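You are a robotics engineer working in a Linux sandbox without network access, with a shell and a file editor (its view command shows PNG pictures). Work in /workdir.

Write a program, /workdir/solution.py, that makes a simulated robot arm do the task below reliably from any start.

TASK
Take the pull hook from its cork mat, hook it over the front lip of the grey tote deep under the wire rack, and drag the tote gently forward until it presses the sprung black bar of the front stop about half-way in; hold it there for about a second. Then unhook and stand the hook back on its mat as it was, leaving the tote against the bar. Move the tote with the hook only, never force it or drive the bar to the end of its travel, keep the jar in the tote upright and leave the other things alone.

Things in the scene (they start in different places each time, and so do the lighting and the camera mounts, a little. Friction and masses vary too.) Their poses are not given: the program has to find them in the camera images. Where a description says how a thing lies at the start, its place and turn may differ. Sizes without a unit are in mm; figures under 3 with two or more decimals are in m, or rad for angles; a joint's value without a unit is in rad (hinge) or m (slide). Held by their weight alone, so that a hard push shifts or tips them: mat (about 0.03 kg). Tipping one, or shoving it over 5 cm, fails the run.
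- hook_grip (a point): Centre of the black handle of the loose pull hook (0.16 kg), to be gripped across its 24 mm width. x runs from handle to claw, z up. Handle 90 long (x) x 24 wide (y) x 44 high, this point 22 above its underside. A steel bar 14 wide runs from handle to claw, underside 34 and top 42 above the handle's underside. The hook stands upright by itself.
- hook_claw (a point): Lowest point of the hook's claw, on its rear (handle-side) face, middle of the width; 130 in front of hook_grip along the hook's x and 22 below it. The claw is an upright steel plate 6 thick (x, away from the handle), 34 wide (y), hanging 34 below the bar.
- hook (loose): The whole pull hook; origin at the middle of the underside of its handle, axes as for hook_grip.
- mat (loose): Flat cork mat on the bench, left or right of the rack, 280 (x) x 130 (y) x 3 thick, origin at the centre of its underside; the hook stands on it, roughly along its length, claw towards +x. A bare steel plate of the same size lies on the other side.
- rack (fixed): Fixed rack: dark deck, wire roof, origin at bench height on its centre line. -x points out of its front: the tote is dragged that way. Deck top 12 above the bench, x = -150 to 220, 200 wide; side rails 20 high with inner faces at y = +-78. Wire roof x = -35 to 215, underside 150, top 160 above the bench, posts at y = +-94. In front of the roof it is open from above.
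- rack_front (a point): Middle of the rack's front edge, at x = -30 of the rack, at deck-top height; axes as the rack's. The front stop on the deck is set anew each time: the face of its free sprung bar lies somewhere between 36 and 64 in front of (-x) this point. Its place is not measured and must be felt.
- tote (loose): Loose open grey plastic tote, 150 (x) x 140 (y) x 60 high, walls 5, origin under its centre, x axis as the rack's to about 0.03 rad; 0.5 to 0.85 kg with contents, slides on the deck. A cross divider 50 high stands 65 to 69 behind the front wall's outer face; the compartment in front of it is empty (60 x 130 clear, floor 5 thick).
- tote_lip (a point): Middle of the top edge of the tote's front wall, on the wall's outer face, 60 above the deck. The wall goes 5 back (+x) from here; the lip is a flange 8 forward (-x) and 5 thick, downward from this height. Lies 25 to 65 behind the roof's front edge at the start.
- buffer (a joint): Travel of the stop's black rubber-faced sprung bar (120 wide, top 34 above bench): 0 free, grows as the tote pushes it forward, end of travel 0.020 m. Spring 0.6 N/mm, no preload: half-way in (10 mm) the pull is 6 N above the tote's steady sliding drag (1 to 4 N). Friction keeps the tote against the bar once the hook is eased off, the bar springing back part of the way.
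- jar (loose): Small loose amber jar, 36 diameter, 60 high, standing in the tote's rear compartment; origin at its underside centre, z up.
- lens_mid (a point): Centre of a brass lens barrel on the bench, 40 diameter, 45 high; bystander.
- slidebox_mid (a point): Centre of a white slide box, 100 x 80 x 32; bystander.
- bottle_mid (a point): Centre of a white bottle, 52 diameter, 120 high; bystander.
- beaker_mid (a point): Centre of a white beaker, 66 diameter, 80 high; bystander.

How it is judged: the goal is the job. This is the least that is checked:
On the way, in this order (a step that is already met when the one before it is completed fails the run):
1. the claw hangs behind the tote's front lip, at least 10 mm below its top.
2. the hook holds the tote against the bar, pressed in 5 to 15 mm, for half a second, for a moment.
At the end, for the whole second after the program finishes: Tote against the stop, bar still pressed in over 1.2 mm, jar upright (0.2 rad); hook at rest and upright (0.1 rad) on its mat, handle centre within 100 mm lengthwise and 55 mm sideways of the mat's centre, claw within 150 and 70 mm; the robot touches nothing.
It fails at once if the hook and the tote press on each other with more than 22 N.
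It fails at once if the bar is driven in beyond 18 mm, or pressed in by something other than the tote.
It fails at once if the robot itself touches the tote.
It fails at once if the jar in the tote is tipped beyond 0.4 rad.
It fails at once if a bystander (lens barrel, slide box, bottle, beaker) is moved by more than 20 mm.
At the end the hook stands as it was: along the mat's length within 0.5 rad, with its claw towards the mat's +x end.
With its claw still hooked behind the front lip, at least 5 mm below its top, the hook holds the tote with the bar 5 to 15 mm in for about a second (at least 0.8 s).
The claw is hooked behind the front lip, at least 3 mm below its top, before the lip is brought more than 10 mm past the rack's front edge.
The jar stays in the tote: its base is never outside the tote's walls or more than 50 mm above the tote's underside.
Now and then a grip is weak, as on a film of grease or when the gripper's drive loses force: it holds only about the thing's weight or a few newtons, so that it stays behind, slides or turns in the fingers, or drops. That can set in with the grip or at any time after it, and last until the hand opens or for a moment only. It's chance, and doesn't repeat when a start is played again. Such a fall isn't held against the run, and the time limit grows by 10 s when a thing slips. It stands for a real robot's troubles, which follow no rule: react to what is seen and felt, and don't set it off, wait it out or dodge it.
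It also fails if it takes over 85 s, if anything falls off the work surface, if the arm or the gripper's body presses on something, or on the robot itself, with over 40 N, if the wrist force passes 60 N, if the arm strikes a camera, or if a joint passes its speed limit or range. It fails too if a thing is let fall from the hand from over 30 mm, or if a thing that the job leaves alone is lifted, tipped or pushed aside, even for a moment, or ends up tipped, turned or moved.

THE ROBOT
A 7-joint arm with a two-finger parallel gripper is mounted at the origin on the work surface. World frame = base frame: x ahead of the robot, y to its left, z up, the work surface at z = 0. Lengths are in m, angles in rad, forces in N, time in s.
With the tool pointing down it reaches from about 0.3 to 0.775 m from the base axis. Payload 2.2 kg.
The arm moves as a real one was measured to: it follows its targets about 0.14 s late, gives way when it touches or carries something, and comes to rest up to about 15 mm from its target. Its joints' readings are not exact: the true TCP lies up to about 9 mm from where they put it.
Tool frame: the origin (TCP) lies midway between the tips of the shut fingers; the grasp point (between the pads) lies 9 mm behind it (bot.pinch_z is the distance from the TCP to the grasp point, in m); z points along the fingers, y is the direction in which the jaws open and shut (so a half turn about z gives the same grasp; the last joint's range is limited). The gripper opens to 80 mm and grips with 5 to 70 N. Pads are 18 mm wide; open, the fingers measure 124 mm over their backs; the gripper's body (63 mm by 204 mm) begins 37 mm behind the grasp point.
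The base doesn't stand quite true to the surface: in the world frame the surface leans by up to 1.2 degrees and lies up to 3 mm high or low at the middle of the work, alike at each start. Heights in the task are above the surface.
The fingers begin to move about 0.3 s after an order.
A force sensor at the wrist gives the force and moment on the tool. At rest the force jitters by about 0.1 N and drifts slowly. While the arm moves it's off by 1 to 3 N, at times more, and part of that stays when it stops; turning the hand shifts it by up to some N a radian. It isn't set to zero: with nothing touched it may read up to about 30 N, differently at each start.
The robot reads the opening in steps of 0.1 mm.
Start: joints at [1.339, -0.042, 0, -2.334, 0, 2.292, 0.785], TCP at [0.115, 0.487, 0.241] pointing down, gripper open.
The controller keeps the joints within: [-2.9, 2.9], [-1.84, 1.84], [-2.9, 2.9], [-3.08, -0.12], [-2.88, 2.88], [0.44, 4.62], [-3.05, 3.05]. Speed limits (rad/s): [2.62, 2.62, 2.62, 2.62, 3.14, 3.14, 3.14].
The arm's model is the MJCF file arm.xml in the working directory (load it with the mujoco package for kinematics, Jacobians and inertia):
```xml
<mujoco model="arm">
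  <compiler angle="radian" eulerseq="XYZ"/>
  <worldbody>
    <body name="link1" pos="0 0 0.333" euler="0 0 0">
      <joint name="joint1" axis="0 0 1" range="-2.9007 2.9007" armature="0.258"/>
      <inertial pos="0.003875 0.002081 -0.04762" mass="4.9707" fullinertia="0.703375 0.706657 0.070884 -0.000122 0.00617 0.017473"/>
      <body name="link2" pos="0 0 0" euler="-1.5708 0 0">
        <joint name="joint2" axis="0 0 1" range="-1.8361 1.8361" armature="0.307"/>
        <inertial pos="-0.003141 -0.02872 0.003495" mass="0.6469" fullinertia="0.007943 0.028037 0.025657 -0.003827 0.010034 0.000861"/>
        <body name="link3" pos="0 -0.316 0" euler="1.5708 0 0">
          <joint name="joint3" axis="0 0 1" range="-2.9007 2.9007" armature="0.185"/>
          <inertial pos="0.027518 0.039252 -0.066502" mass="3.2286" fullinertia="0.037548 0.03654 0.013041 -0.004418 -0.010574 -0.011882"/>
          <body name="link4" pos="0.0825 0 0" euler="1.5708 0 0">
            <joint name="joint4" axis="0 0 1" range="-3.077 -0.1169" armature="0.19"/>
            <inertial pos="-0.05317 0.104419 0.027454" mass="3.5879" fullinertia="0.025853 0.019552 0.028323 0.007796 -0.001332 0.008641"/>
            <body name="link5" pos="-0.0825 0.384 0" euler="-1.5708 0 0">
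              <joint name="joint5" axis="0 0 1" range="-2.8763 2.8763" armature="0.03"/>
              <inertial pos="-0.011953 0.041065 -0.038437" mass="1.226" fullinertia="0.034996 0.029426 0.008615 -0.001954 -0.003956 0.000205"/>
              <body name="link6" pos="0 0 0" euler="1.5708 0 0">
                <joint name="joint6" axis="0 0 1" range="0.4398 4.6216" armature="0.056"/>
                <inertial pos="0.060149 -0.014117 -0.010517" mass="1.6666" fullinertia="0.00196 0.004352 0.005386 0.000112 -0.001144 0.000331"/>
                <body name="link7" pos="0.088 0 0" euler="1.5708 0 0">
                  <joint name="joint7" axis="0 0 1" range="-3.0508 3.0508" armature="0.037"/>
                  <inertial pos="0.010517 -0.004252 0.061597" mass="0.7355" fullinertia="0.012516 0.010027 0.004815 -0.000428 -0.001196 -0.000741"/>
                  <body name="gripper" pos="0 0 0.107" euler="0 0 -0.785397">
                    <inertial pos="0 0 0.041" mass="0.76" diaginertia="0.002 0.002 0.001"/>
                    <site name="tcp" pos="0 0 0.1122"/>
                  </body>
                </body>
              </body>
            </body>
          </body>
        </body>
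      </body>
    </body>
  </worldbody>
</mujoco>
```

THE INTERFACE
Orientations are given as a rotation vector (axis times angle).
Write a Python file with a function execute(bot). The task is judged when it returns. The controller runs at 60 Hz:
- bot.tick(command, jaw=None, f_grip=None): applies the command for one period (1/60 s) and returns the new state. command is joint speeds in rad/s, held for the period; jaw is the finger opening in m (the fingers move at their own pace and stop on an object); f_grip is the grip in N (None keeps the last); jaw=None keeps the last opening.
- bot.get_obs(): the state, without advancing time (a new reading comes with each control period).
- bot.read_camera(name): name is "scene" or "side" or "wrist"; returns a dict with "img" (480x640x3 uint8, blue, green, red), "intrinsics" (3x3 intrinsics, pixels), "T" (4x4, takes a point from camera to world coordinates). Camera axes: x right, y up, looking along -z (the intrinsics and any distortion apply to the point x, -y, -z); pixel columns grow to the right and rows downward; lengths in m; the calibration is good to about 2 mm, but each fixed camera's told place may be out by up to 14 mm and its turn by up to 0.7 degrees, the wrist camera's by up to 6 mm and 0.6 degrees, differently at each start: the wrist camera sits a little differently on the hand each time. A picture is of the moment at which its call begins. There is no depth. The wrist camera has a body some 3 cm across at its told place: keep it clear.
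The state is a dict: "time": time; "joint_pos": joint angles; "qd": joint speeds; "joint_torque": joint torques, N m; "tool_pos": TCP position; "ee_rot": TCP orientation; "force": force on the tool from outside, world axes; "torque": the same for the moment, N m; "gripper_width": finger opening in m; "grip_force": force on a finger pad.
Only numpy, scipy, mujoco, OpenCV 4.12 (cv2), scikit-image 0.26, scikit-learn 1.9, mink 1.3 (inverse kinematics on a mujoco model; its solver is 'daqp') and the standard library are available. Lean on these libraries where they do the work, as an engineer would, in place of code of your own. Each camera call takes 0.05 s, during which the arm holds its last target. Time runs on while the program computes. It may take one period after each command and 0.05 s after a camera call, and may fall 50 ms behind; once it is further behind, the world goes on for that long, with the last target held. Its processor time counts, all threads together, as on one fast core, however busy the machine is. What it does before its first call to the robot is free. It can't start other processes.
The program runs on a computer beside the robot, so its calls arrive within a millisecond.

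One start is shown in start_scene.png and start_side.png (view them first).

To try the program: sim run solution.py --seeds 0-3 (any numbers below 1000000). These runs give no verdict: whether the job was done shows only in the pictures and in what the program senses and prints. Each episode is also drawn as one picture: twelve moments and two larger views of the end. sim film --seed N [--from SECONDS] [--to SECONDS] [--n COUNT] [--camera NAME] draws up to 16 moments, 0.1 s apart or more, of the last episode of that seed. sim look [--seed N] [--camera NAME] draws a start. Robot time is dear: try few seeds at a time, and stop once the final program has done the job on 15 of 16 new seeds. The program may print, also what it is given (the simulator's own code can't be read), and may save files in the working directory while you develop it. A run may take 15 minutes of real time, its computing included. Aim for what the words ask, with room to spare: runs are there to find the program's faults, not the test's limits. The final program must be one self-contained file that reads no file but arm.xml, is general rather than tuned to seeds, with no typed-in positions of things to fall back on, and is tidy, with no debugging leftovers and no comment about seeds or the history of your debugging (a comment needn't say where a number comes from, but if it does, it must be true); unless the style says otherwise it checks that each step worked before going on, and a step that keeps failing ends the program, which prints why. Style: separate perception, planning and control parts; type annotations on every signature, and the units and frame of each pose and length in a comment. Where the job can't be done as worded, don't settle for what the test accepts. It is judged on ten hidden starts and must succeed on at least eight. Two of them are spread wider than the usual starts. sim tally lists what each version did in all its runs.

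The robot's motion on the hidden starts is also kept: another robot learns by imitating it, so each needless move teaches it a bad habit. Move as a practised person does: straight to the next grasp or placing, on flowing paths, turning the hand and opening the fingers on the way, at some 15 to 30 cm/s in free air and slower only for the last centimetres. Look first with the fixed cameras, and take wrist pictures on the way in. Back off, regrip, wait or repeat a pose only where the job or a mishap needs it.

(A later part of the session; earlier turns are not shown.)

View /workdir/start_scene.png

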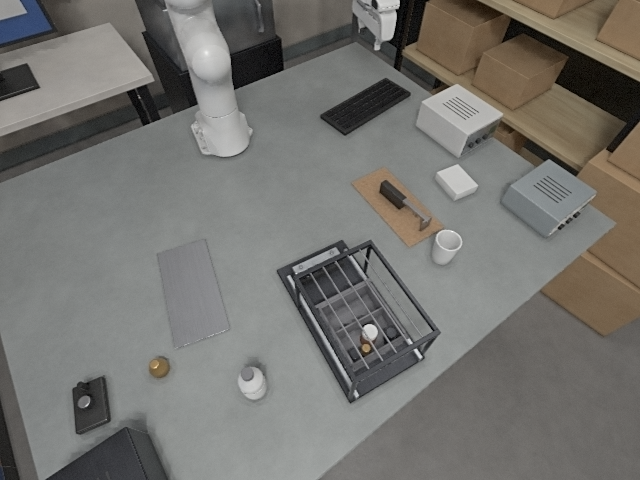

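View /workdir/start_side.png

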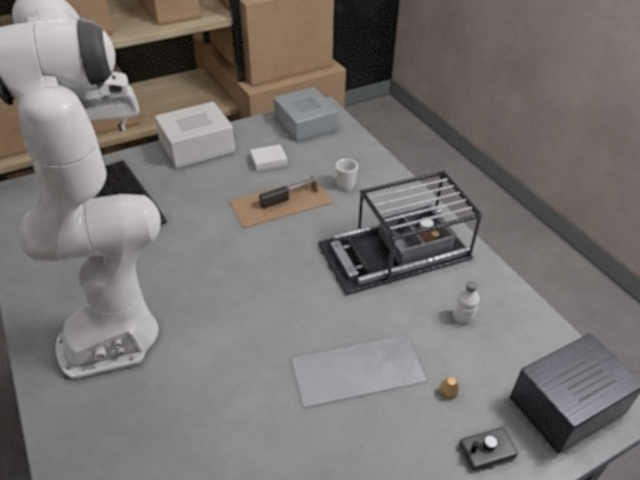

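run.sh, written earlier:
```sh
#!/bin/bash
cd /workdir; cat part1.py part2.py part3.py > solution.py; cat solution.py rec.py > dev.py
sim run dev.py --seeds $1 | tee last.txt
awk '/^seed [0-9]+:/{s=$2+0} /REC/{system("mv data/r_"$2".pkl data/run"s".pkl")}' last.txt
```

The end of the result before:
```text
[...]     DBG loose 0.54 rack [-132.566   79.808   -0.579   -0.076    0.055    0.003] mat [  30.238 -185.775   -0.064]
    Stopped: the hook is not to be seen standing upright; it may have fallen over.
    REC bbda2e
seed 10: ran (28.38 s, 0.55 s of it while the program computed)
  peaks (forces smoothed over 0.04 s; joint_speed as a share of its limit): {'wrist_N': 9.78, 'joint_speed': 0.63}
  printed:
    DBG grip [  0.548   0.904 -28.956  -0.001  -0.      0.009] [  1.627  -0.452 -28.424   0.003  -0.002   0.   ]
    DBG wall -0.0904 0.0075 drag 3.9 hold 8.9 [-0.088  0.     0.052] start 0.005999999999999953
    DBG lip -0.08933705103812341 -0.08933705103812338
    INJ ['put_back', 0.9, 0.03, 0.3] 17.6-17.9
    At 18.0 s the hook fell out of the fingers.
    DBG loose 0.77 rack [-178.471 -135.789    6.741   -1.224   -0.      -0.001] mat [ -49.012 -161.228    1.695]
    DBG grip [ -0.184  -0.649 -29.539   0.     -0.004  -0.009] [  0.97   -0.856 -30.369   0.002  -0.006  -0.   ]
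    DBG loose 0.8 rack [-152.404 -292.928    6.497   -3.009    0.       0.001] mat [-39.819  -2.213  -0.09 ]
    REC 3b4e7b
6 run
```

```bash
cd /workdir && cat part1.py
```

```bash
cd /workdir && cat part2.py
```

```bash
cd /workdir && cat part3.py; cat rec.py run.sh inject.json; cat lib.py dbg.py show.py t8.py; sim tally | tail -30
```

```text
"""Drag a tote against a sprung stop with a pull hook, then put the hook back.

Units are m, rad, s and N throughout. A "pose" is a 4x4 matrix that takes points from a thing's own
frame (as the task defines it) to the world frame, unless a comment names another frame.
"""
from __future__ import annotations

import copy
import itertools
from dataclasses import dataclass, field
from typing import Any, Callable, NamedTuple, Sequence

import cv2
import mink
import mujoco
import numpy as np
from scipy.spatial.transform import Rotation

Array = np.ndarray
Vector = Sequence[float] | Array


class StepFailed(Exception):
    """A step could not be done; the message says why."""


# ======================================================================================
# Geometry
# ======================================================================================

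def make_pose(position: Vector, yaw: float = 0.0, pitch: float = 0.0, roll: float = 0.0) -> Array:
    """Pose from a position (m) and turns about z, y and x (rad), in the parent frame."""
    pose = np.eye(4)
    pose[:3, :3] = Rotation.from_euler("ZYX", [yaw, pitch, roll]).as_matrix()
    pose[:3, 3] = position
    return pose


def apply(pose: Array, points: Vector) -> Array:
    """Points (m) of a pose's own frame, given in its parent frame."""
    return np.asarray(points) @ pose[:3, :3].T + pose[:3, 3]


def unapply(pose: Array, points: Vector) -> Array:
    """Points (m) of a pose's parent frame, given in its own frame."""
    return (np.asarray(points) - pose[:3, 3]) @ pose[:3, :3]


def yaw_of(pose: Array) -> float:
    """Heading (rad) of a pose's x axis about the parent's z."""
    return float(np.arctan2(pose[1, 0], pose[0, 0]))


def pitch_of(pose: Array) -> float:
    """How far (rad) a pose's x axis dips below the parent's level."""
    return float(-np.arcsin(pose[2, 0]))


def wrap(angle: float) -> float:
    """The same angle (rad) within +-pi."""
    return float((angle + np.pi) % (2 * np.pi) - np.pi)


# ======================================================================================
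# Perception: things are sets of boxes whose outlines are matched to edges in the pictures
# ======================================================================================

DARK, LIGHT, CORK, STEEL, BLACK = range(5)  # how a box stands out from what lies behind it


class Box(NamedTuple):
    """A part of a thing, in mm in the thing's own frame."""
    low: Vector
    high: Vector
    look: int
    radius: float = 0.0  # rounding of its edges


class Shape:
    """A rigid set of boxes with sample points along their edges (m, own frame)."""

    def __init__(self, boxes: Sequence[Box], spacing: float) -> None:
        self.low = np.array([np.add(box.low, box.radius) for box in boxes]) / 1000
        self.high = np.array([np.subtract(box.high, box.radius) for box in boxes]) / 1000
        rows, axes = [], np.eye(3)
        for low, high, box in zip(self.low, self.high, boxes):
            for along, sign_a, sign_b in itertools.product(range(3), (-1, 1), (-1, 1)):
                length = high[along] - low[along]
                if length < 0.004:
                    continue
                a, b = (along + 1) % 3, (along + 2) % 3
                count = round(length / spacing) + (4 if length > 0.012 else 1)  # short edges count too
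                for share in (np.arange(count) + 0.5) / count:
                    point = low.copy()
                    point[along] += share * length
                    point[a] = high[a] if sign_a > 0 else low[a]
                    point[b] = high[b] if sign_b > 0 else low[b]
                    rows.append((point, axes[along], axes[a] * sign_a, axes[b] * sign_b, box.look, box.radius / 1000))
        self.points, self.tangents, self.face_a, self.face_b, self.looks, self.radii = map(np.array, zip(*rows))

    def only(self, wanted: Callable[[Array], Array]) -> Shape:
        """The same shape with just the edge points (m, own frame) that wanted() picks."""
        part, keep = copy.copy(self), wanted(self.points)
        for name in ("points", "tangents", "face_a", "face_b", "looks", "radii"):
            setattr(part, name, getattr(self, name)[keep])
        return part

    def hides(self, eye: Array, points: Array) -> Array:
        """Which points a box hides from the eye (both m, own frame)."""
        rays = (points - eye)[:, None, :] + 1e-12
        first, second = (self.low - eye) / rays, (self.high - eye) / rays
        enter, leave = np.minimum(first, second).max(2), np.maximum(first, second).min(2)
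        return ((enter < leave) & (enter < 0.997) & (leave > 0)).any(1)

    def outline(self, eye: Array) -> tuple[Array, Array, Array]:
        """Visible outline from the eye (m, own frame): points, outward unit vectors and looks."""
        rays = eye - self.points
        keep = np.flatnonzero((rays * self.face_a).sum(1) * (rays * self.face_b).sum(1) < 0)
        outward = np.cross(self.tangents[keep], rays[keep])
        outward /= np.linalg.norm(outward, axis=1, keepdims=True)
        outward *= np.sign((outward * (self.face_a + self.face_b)[keep]).sum(1, keepdims=True))
        points = self.points[keep] + self.radii[keep, None] * outward
        seen = ~self.hides(eye, points + 0.0005 * outward)
        return points[seen], outward[seen], self.looks[keep][seen]


def mirrored(*boxes: Box) -> list[Box]:
    """The boxes (mm, own frame) and their mirror images in y."""
    return [*boxes, *(Box((lo[0], -hi[1], lo[2]), (hi[0], -lo[1], hi[2]), *rest) for lo, hi, *rest in boxes)]


MAT = Shape([Box((-140, -65, 2), (140, 65, 3), CORK)], 0.012)
# The held handle mirrors like steel, and its flank towards the wrist camera has no outline to trust.
HANDLE = Shape([Box((-45, -12, 0), (45, 12, 44), STEEL, 4)], 0.0015).only(
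    lambda points: (points[:, 1] > -0.0079) & (points[:, 0] < 0.02))
HANDLE_MASK = Shape([Box((-47, -13, -1), (45, 13, 45), DARK)], 1.0)
BAR_AND_CLAW = [Box((41, -7, 34), (130, 7, 42), STEEL), Box((130, -17, 0), (136, 17, 42), STEEL)]
HOOK = Shape([Box((-45, -12, 0), (45, 12, 44), DARK, 4), *BAR_AND_CLAW], 0.006)
# From the wrist, just above it, only the top of the standing hook's handle looks black.
HOOK_TOP = Shape([Box((-44.5, -11.5, 41), (44.5, 11.5, 42), BLACK), *BAR_AND_CLAW], 0.008)
CLAW = np.array([0.130, 0.0, 0.0])  # m, hook frame: lowest point of the claw's rear face
HOOK_SPINE = np.linspace((-0.045, 0, 0), (0.136, 0, 0), 7)  # m, hook frame
DECK = Shape([Box((0, -100, 0), (370, 100, 12), DARK, 1)], 0.003)    # origin under its front edge
DECK_FRONT = make_pose((-0.15, 0, 0))                               # deck -> rack
RACK = Shape([Box((-150, -100, 0), (220, 100, 12), DARK, 1),        # deck
              Box((-35, -100, 150), (-23, 100, 160), DARK),         # roof frame, front and back
              Box((203, -100, 150), (215, 100, 160), DARK),
              *mirrored(Box((-23, 88, 150), (203, 100, 160), DARK),  # roof frame, side
                        Box((-33, 90, 12), (-25, 98, 150), DARK),   # posts
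                        Box((205, 90, 12), (213, 98, 150), DARK),
                        Box((-110, 78, 31), (210, 86, 32), LIGHT))], 0.012)  # top of a rail
TOTE = Shape([Box((-8, -70, 59), (5, 70, 60), LIGHT),               # lip; origin under the wall's outer face
              Box((65, -65, 49), (69, 65, 50), LIGHT),              # top of the divider
              Box((145, -70, 59), (158, 70, 60), LIGHT)], 0.006)    # rear lip
PADS = Shape(mirrored(Box((-8, 40, -17.5), (8, 49.5, -2.5), DARK)), 0.002)  # tool frame, hand fully open
FINGER = Shape([Box((-11, 1, -20), (11, 17, 1), DARK),              # tool frame moved out to the pad's face
                Box((-14, 4, -70), (14, 30, -17), LIGHT)], 1.0)


class View:
    """One picture with its camera's pose, and the things known to stand in its way."""

    def __init__(self, picture: dict[str, Any], pose: Array) -> None:
        self.image: Array = picture["img"]
        self.lens = np.asarray(picture["intrinsics"]) @ np.diag([1, -1, -1]) @ pose[:3, :3].T
        self.eye = pose[:3, 3]  # m, world
        self.blockers: list[tuple[Shape, Array]] = []

    def behind(self, blockers: Sequence[tuple[Shape, Array]]) -> View:
        """The same view with more things (shape and pose) in its way."""
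        view = copy.copy(self)
        view.blockers = [*self.blockers, *blockers]
        return view

    def project(self, points: Array) -> Array:
        """Pixels (column, row) of world points (m)."""
        rays = (points - self.eye) @ self.lens.T
        return rays[..., :2] / np.maximum(rays[..., 2:], 1e-3)

    def project_shifted(self, points: Array, shifts: Array) -> tuple[Array, Array]:
        """Columns and rows of each world point (m, down the result) under each shift (m, across it)."""
        rays, steps = (self.lens @ (points - self.eye).T).astype("f4"), (self.lens @ shifts.T).astype("f4")
        depth = np.maximum(rays[2, :, None] + steps[2], 1e-3)
        return (rays[0, :, None] + steps[0]) / depth, (rays[1, :, None] + steps[1]) / depth

    def outline(self, shape: Shape, pose: Array) -> tuple[Array, Array, Array]:
        """A shape's unblocked outline: points (m, world), outward unit vectors (world) and looks."""
        points, outward, looks = shape.outline(unapply(pose, self.eye))
        points, outward = apply(pose, points), outward @ pose[:3, :3].T
        keep = np.ones(len(points), bool)
        for blocker, where in self.blockers:
            keep &= ~blocker.hides(unapply(where, self.eye), unapply(where, points))
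        return points[keep], outward[keep], looks[keep]

    def edge_pixels(self, points: Array, outward: Array) -> tuple[Array, Array]:
        """Pixels of outline points (m, world), and the outline's outward unit normals in the picture."""
        pixels = self.project(points)
        tangents = self.project(points + 1e-4 * np.cross(outward, points - self.eye)) - pixels
        normals = tangents[:, ::-1] * (1, -1) / np.linalg.norm(tangents, axis=1, keepdims=True)
        sides = (normals * (self.project(points + 1e-4 * outward) - pixels)).sum(1, keepdims=True)
        return pixels, normals * np.sign(sides)

    def sample(self, columns: Array, rows: Array) -> tuple[Array, Array]:
        """Brightness and cork-like warmth of colour at a 2-d array of pixels."""
        colour = cv2.remap(self.image, np.asarray(columns, "f4"), np.asarray(rows, "f4"), cv2.INTER_LINEAR,
                           borderMode=cv2.BORDER_REPLICATE)
        blue, green, red = (plane.astype("f4") for plane in cv2.split(colour))
        base = red + blue + 40
        return base + green, 3 * (red - blue) / base

    def inside(self, columns: Array, rows: Array) -> Array:
        """Which pixels lie within the picture."""
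        height, width = self.image.shape[:2]
        return (columns > 3) & (columns < width - 4) & (rows > 3) & (rows < height - 4)


def contrast(looks: Array, brighter: Array, warmer: Array) -> Array:
    """How well outward steps in relative brightness and in warmth suit the look of each row."""
    result = brighter.copy()
    result[looks == LIGHT] *= -1
    result[looks == CORK] = -warmer[looks == CORK]
    result[looks == BLACK] += 0.7 * warmer[looks == BLACK].clip(0)
    result[looks == STEEL] = np.maximum(0.7 * np.abs(brighter[looks == STEEL]), warmer[looks == STEEL])
    return result


@dataclass
class Match:
    pose: Array   # thing -> world
    score: float  # 0..1, share of the outline that the picture bears out


def search(view: View, shape: Shape, poses: Sequence[Array], shifts: Array, width: float,
           limit: int = 90) -> list[Match]:
    """For each pose the best of its shifts (m, world), best first; edges may be off by width (m)."""
    matches = []
    for pose in poses:
        points, outward, looks = view.outline(shape, pose)
        if len(points) < 8:
            continue
        pick = np.linspace(0, len(points) - 1, min(limit, len(points))).astype(int)
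        ends = [view.project_shifted((points + side * width * outward)[pick], shifts) for side in (-1, 1)]
        (inner, inner_warmth), (outer, outer_warmth) = view.sample(*ends[0]), view.sample(*ends[1])
        steps = contrast(looks[pick], 2 * (outer - inner) / (outer + inner), outer_warmth - inner_warmth)
        scores = (np.clip(steps / 0.4, -1, 1) * view.inside(*ends[0])).mean(0)
        best = int(scores.argmax())
        matches.append(Match(make_pose(shifts[best]) @ pose, float(scores[best])))
    return sorted(matches, key=lambda match: -match.score)


def grid(reach_x: float, reach_y: float, step: float, yaw: float = 0.0) -> Array:
    """Level shifts (m, world) within +-reach (m) of axes turned by yaw (rad)."""
    axes = [np.arange(-round(reach / step), round(reach / step) + 1) * step for reach in (reach_x, reach_y)]
    return apply(make_pose((0, 0, 0), yaw), np.array(list(itertools.product(*axes, [0.0]))))


def measure_edges(view: View, shape: Shape, pose: Array, radius: int) -> tuple[Array, Array, Array]:
    """Look across a shape's outline, radius pixels each way, for edges in the picture.

    Returns for each outline point the gap to its edge (pixels), the trust in that edge (0..1), and how
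    the point moves across the edge as the shape moves along and about its own axes (pixels per m or rad).
    """
    points, outward, looks = view.outline(shape, pose)
    keep = view.inside(*view.project(points).T)
    if not keep.any():
        return np.zeros(0), np.zeros(0), np.zeros((0, 6))
    points, outward, looks = points[keep], outward[keep], looks[keep]
    pixels, normals = view.edge_pixels(points, outward)

    steps = np.arange(-radius - 2, radius + 3)
    level, warmth = view.sample(pixels[:, :1] + steps * normals[:, :1], pixels[:, 1:] + steps * normals[:, 1:])
    strength = contrast(looks, (level[:, 2:] - level[:, :-2]) / level.mean(1, keepdims=True),
                        warmth[:, 2:] - warmth[:, :-2])
    left, middle, right = strength[:, :-2], strength[:, 1:-1], strength[:, 2:]
    merit = np.sqrt(middle.clip(0)) * (middle >= left) * (middle > right)
    peak = np.arange(len(points)), (merit * np.exp(-0.5 * (steps[2:-2] / radius) ** 2)).argmax(1)
    bend = np.minimum(left[peak] - 2 * middle[peak] + right[peak], -1e-6)
    gaps = steps[2:-2][peak[1]] + (0.5 * (left[peak] - right[peak]) / bend).clip(-0.5, 0.5)
    trust = ((middle[peak] - 0.04) / 0.12).clip(0, 1) * (merit[peak] > 0)

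    slopes = np.stack([((view.project(points + 1e-5 * axis) - pixels) * normals).sum(1) / 1e-5
                       for axis in pose[:3, :3].T], 1)
    return gaps, trust, np.hstack([slopes, np.cross(unapply(pose, points), slopes)])


def refine(views: Sequence[View], shape: Shape, start: Array, spread: Vector,
           radii: Sequence[int] = (8, 5, 3, 3)) -> Match:
    """Robust least-squares fit of an outline to the edges within radii (pixels) of it, in all views.

    spread is how far the start may be wrong: along (m) and about (rad) the shape's own x, y and z.
    """
    pose, offset, score = start, np.zeros(6), 0.0
    for radius in radii:
        gaps, trust, jacobian = map(np.concatenate, zip(*(measure_edges(view, shape, pose, radius) for view in views)))
        prior, change = np.asarray(spread) ** -2.0, np.zeros(6)
        for scale in radius * np.array([1.0, 0.5, 0.3, 0.3]):
            weights = 0.2 * trust / (1 + ((gaps - jacobian @ change) / scale) ** 2) ** 2
            change = np.linalg.solve(jacobian.T * weights @ jacobian + np.diag(prior),
                                     jacobian.T * weights @ gaps - prior * offset)
        offset += change
        pose = pose @ make_pose(change[:3], *change[:2:-1])
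        score = float((trust * (np.abs(gaps - jacobian @ change) < 1.5)).sum() / max(len(gaps), 30))
    return Match(pose, score)


FIXED = 1e-5  # spread (m or rad) of a coordinate that a fit leaves as it is


def settle_rack(view: View, guess: Array) -> Match:
    """The rack in a fixed camera's picture, from a guess within about 35 mm."""
    poses = [guess @ make_pose((0, 0, 0), turn) for turn in (-0.05, -0.025, 0, 0.025, 0.05)]
    best = search(view, RACK, poses, grid(0.035, 0.035, 0.005), 0.004, 200)[0].pose
    return refine([view], RACK, best, (0.02, 0.02, 0.01, 0.015, 0.015, 0.05), (4, 3, 3))


def find_rack(views: Sequence[View]) -> list[Match]:
    """The rack as each fixed camera sees it, anywhere ahead within reach with its front to the arm."""
    poses = [make_pose((0.62, 0, 0), yaw) for yaw in np.arange(-0.63, 0.64, 0.07)]
    guesses = [match.pose for view in views
               for match in search(view, RACK, poses, grid(0.2, 0.3, 0.013), 0.008, 80)[:2]]
    fits = [[settle_rack(view, guess) for view in views] for guess in guesses]
    return max(fits, key=lambda matches: sum(match.score for match in matches))


def find_mat(view: View) -> Match:
    """The cork mat, anywhere within the arm's reach; which of its ends is +x is left open."""
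    cells = grid(0.35, 0.65, 0.01) + (0.45, 0, 0)
    warmth = view.sample(*np.ascontiguousarray(view.project(cells).T).reshape(2, 71, 131))[1]
    bench = float(np.median(warmth))
    cork = cv2.blur((warmth > bench + 0.4).astype(np.float32), (21, 13), borderType=cv2.BORDER_CONSTANT)
    centre = cells[cork.argmax()]
    poses = [make_pose(centre, yaw) for yaw in np.arange(-np.pi / 2, np.pi / 2, 0.07)]
    best = search(view, MAT, poses, grid(0.06, 0.05, 0.006), 0.008)[0].pose
    return refine([view], MAT, best, (0.02, 0.02, FIXED, FIXED, FIXED, 0.1), (5, 3, 3))


def rate_hook(view: View, pose: Array) -> Match:
    """Polish a guess at the hook; one whose handle is not darker than what lies round it scores low."""
    fit = refine([view], HOOK, pose, (0.01, 0.01, FIXED, FIXED, FIXED, 0.1), (3, 3, 2))
    levels = []
    for points in (grid(0.04, 0.008, 0.004) + (0, 0, 0.022), grid(0.12, 0.09, 0.015) + (0.045, 0, 0)):
        levels.append(view.sample(*view.project_shifted(fit.pose[None, :3, 3], points @ fit.pose[:3, :3].T))[0])
    darkness = float(np.clip(2.5 * (1 - levels[0].mean() / np.median(levels[1])), 0, 1))
    return Match(fit.pose, fit.score * (0.3 + 0.7 * darkness))


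def find_hook_on_mat(view: View, mat: Array, end: float) -> Match:
    """The hook standing roughly along the mat, turned by about end (rad, 0 or pi) from its x axis."""
    middle = make_pose((-0.045, 0, 0))  # m, hook frame: makes the hook turn about its middle
    poses = [mat @ make_pose((0, 0, 0.003), end + turn) @ middle for turn in np.arange(-0.63, 0.64, 0.09)]
    found = search(view, HOOK, poses, grid(0.072, 0.054, 0.006, yaw_of(mat)), 0.005, 60)[:3]
    return max((rate_hook(view, match.pose) for match in found), key=lambda match: match.score)


def find_lip(view: View, rack: Array, low: float, high: float) -> float | None:
    """Rack x (m) of the tote's front wall between two bounds, seen through the wire roof."""
    poses = [rack @ make_pose((x, 0, 0.012)) for x in np.arange(low + 0.005, high, 0.01)]
    shifts = np.arange(-0.005, 0.005, 0.001)[:, None] * rack[:3, 0]
    best = search(view.behind([(RACK, rack)]), TOTE, poses, shifts, 0.004, 200)[0]
    return float(unapply(rack, best.pose[:3, 3])[0]) if best.score > 0.15 else None


def find_pads(view: View, tool: Array) -> Match:
    """Where the tool frame appears to be, from the pads of the open hand."""
    shifts = grid(0.012, 0.009, 0.001) @ tool[:3, :3].T
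    poses = [tool @ make_pose((0, 0, z)) for z in (-0.005, 0, 0.005)]
    best = search(view, PADS, poses, shifts, 0.001, 150)[0].pose
    return refine([view], PADS, best, (0.005, 0.005, 0.005, 0.005, 0.005, 0.008), (6, 4, 4))
```

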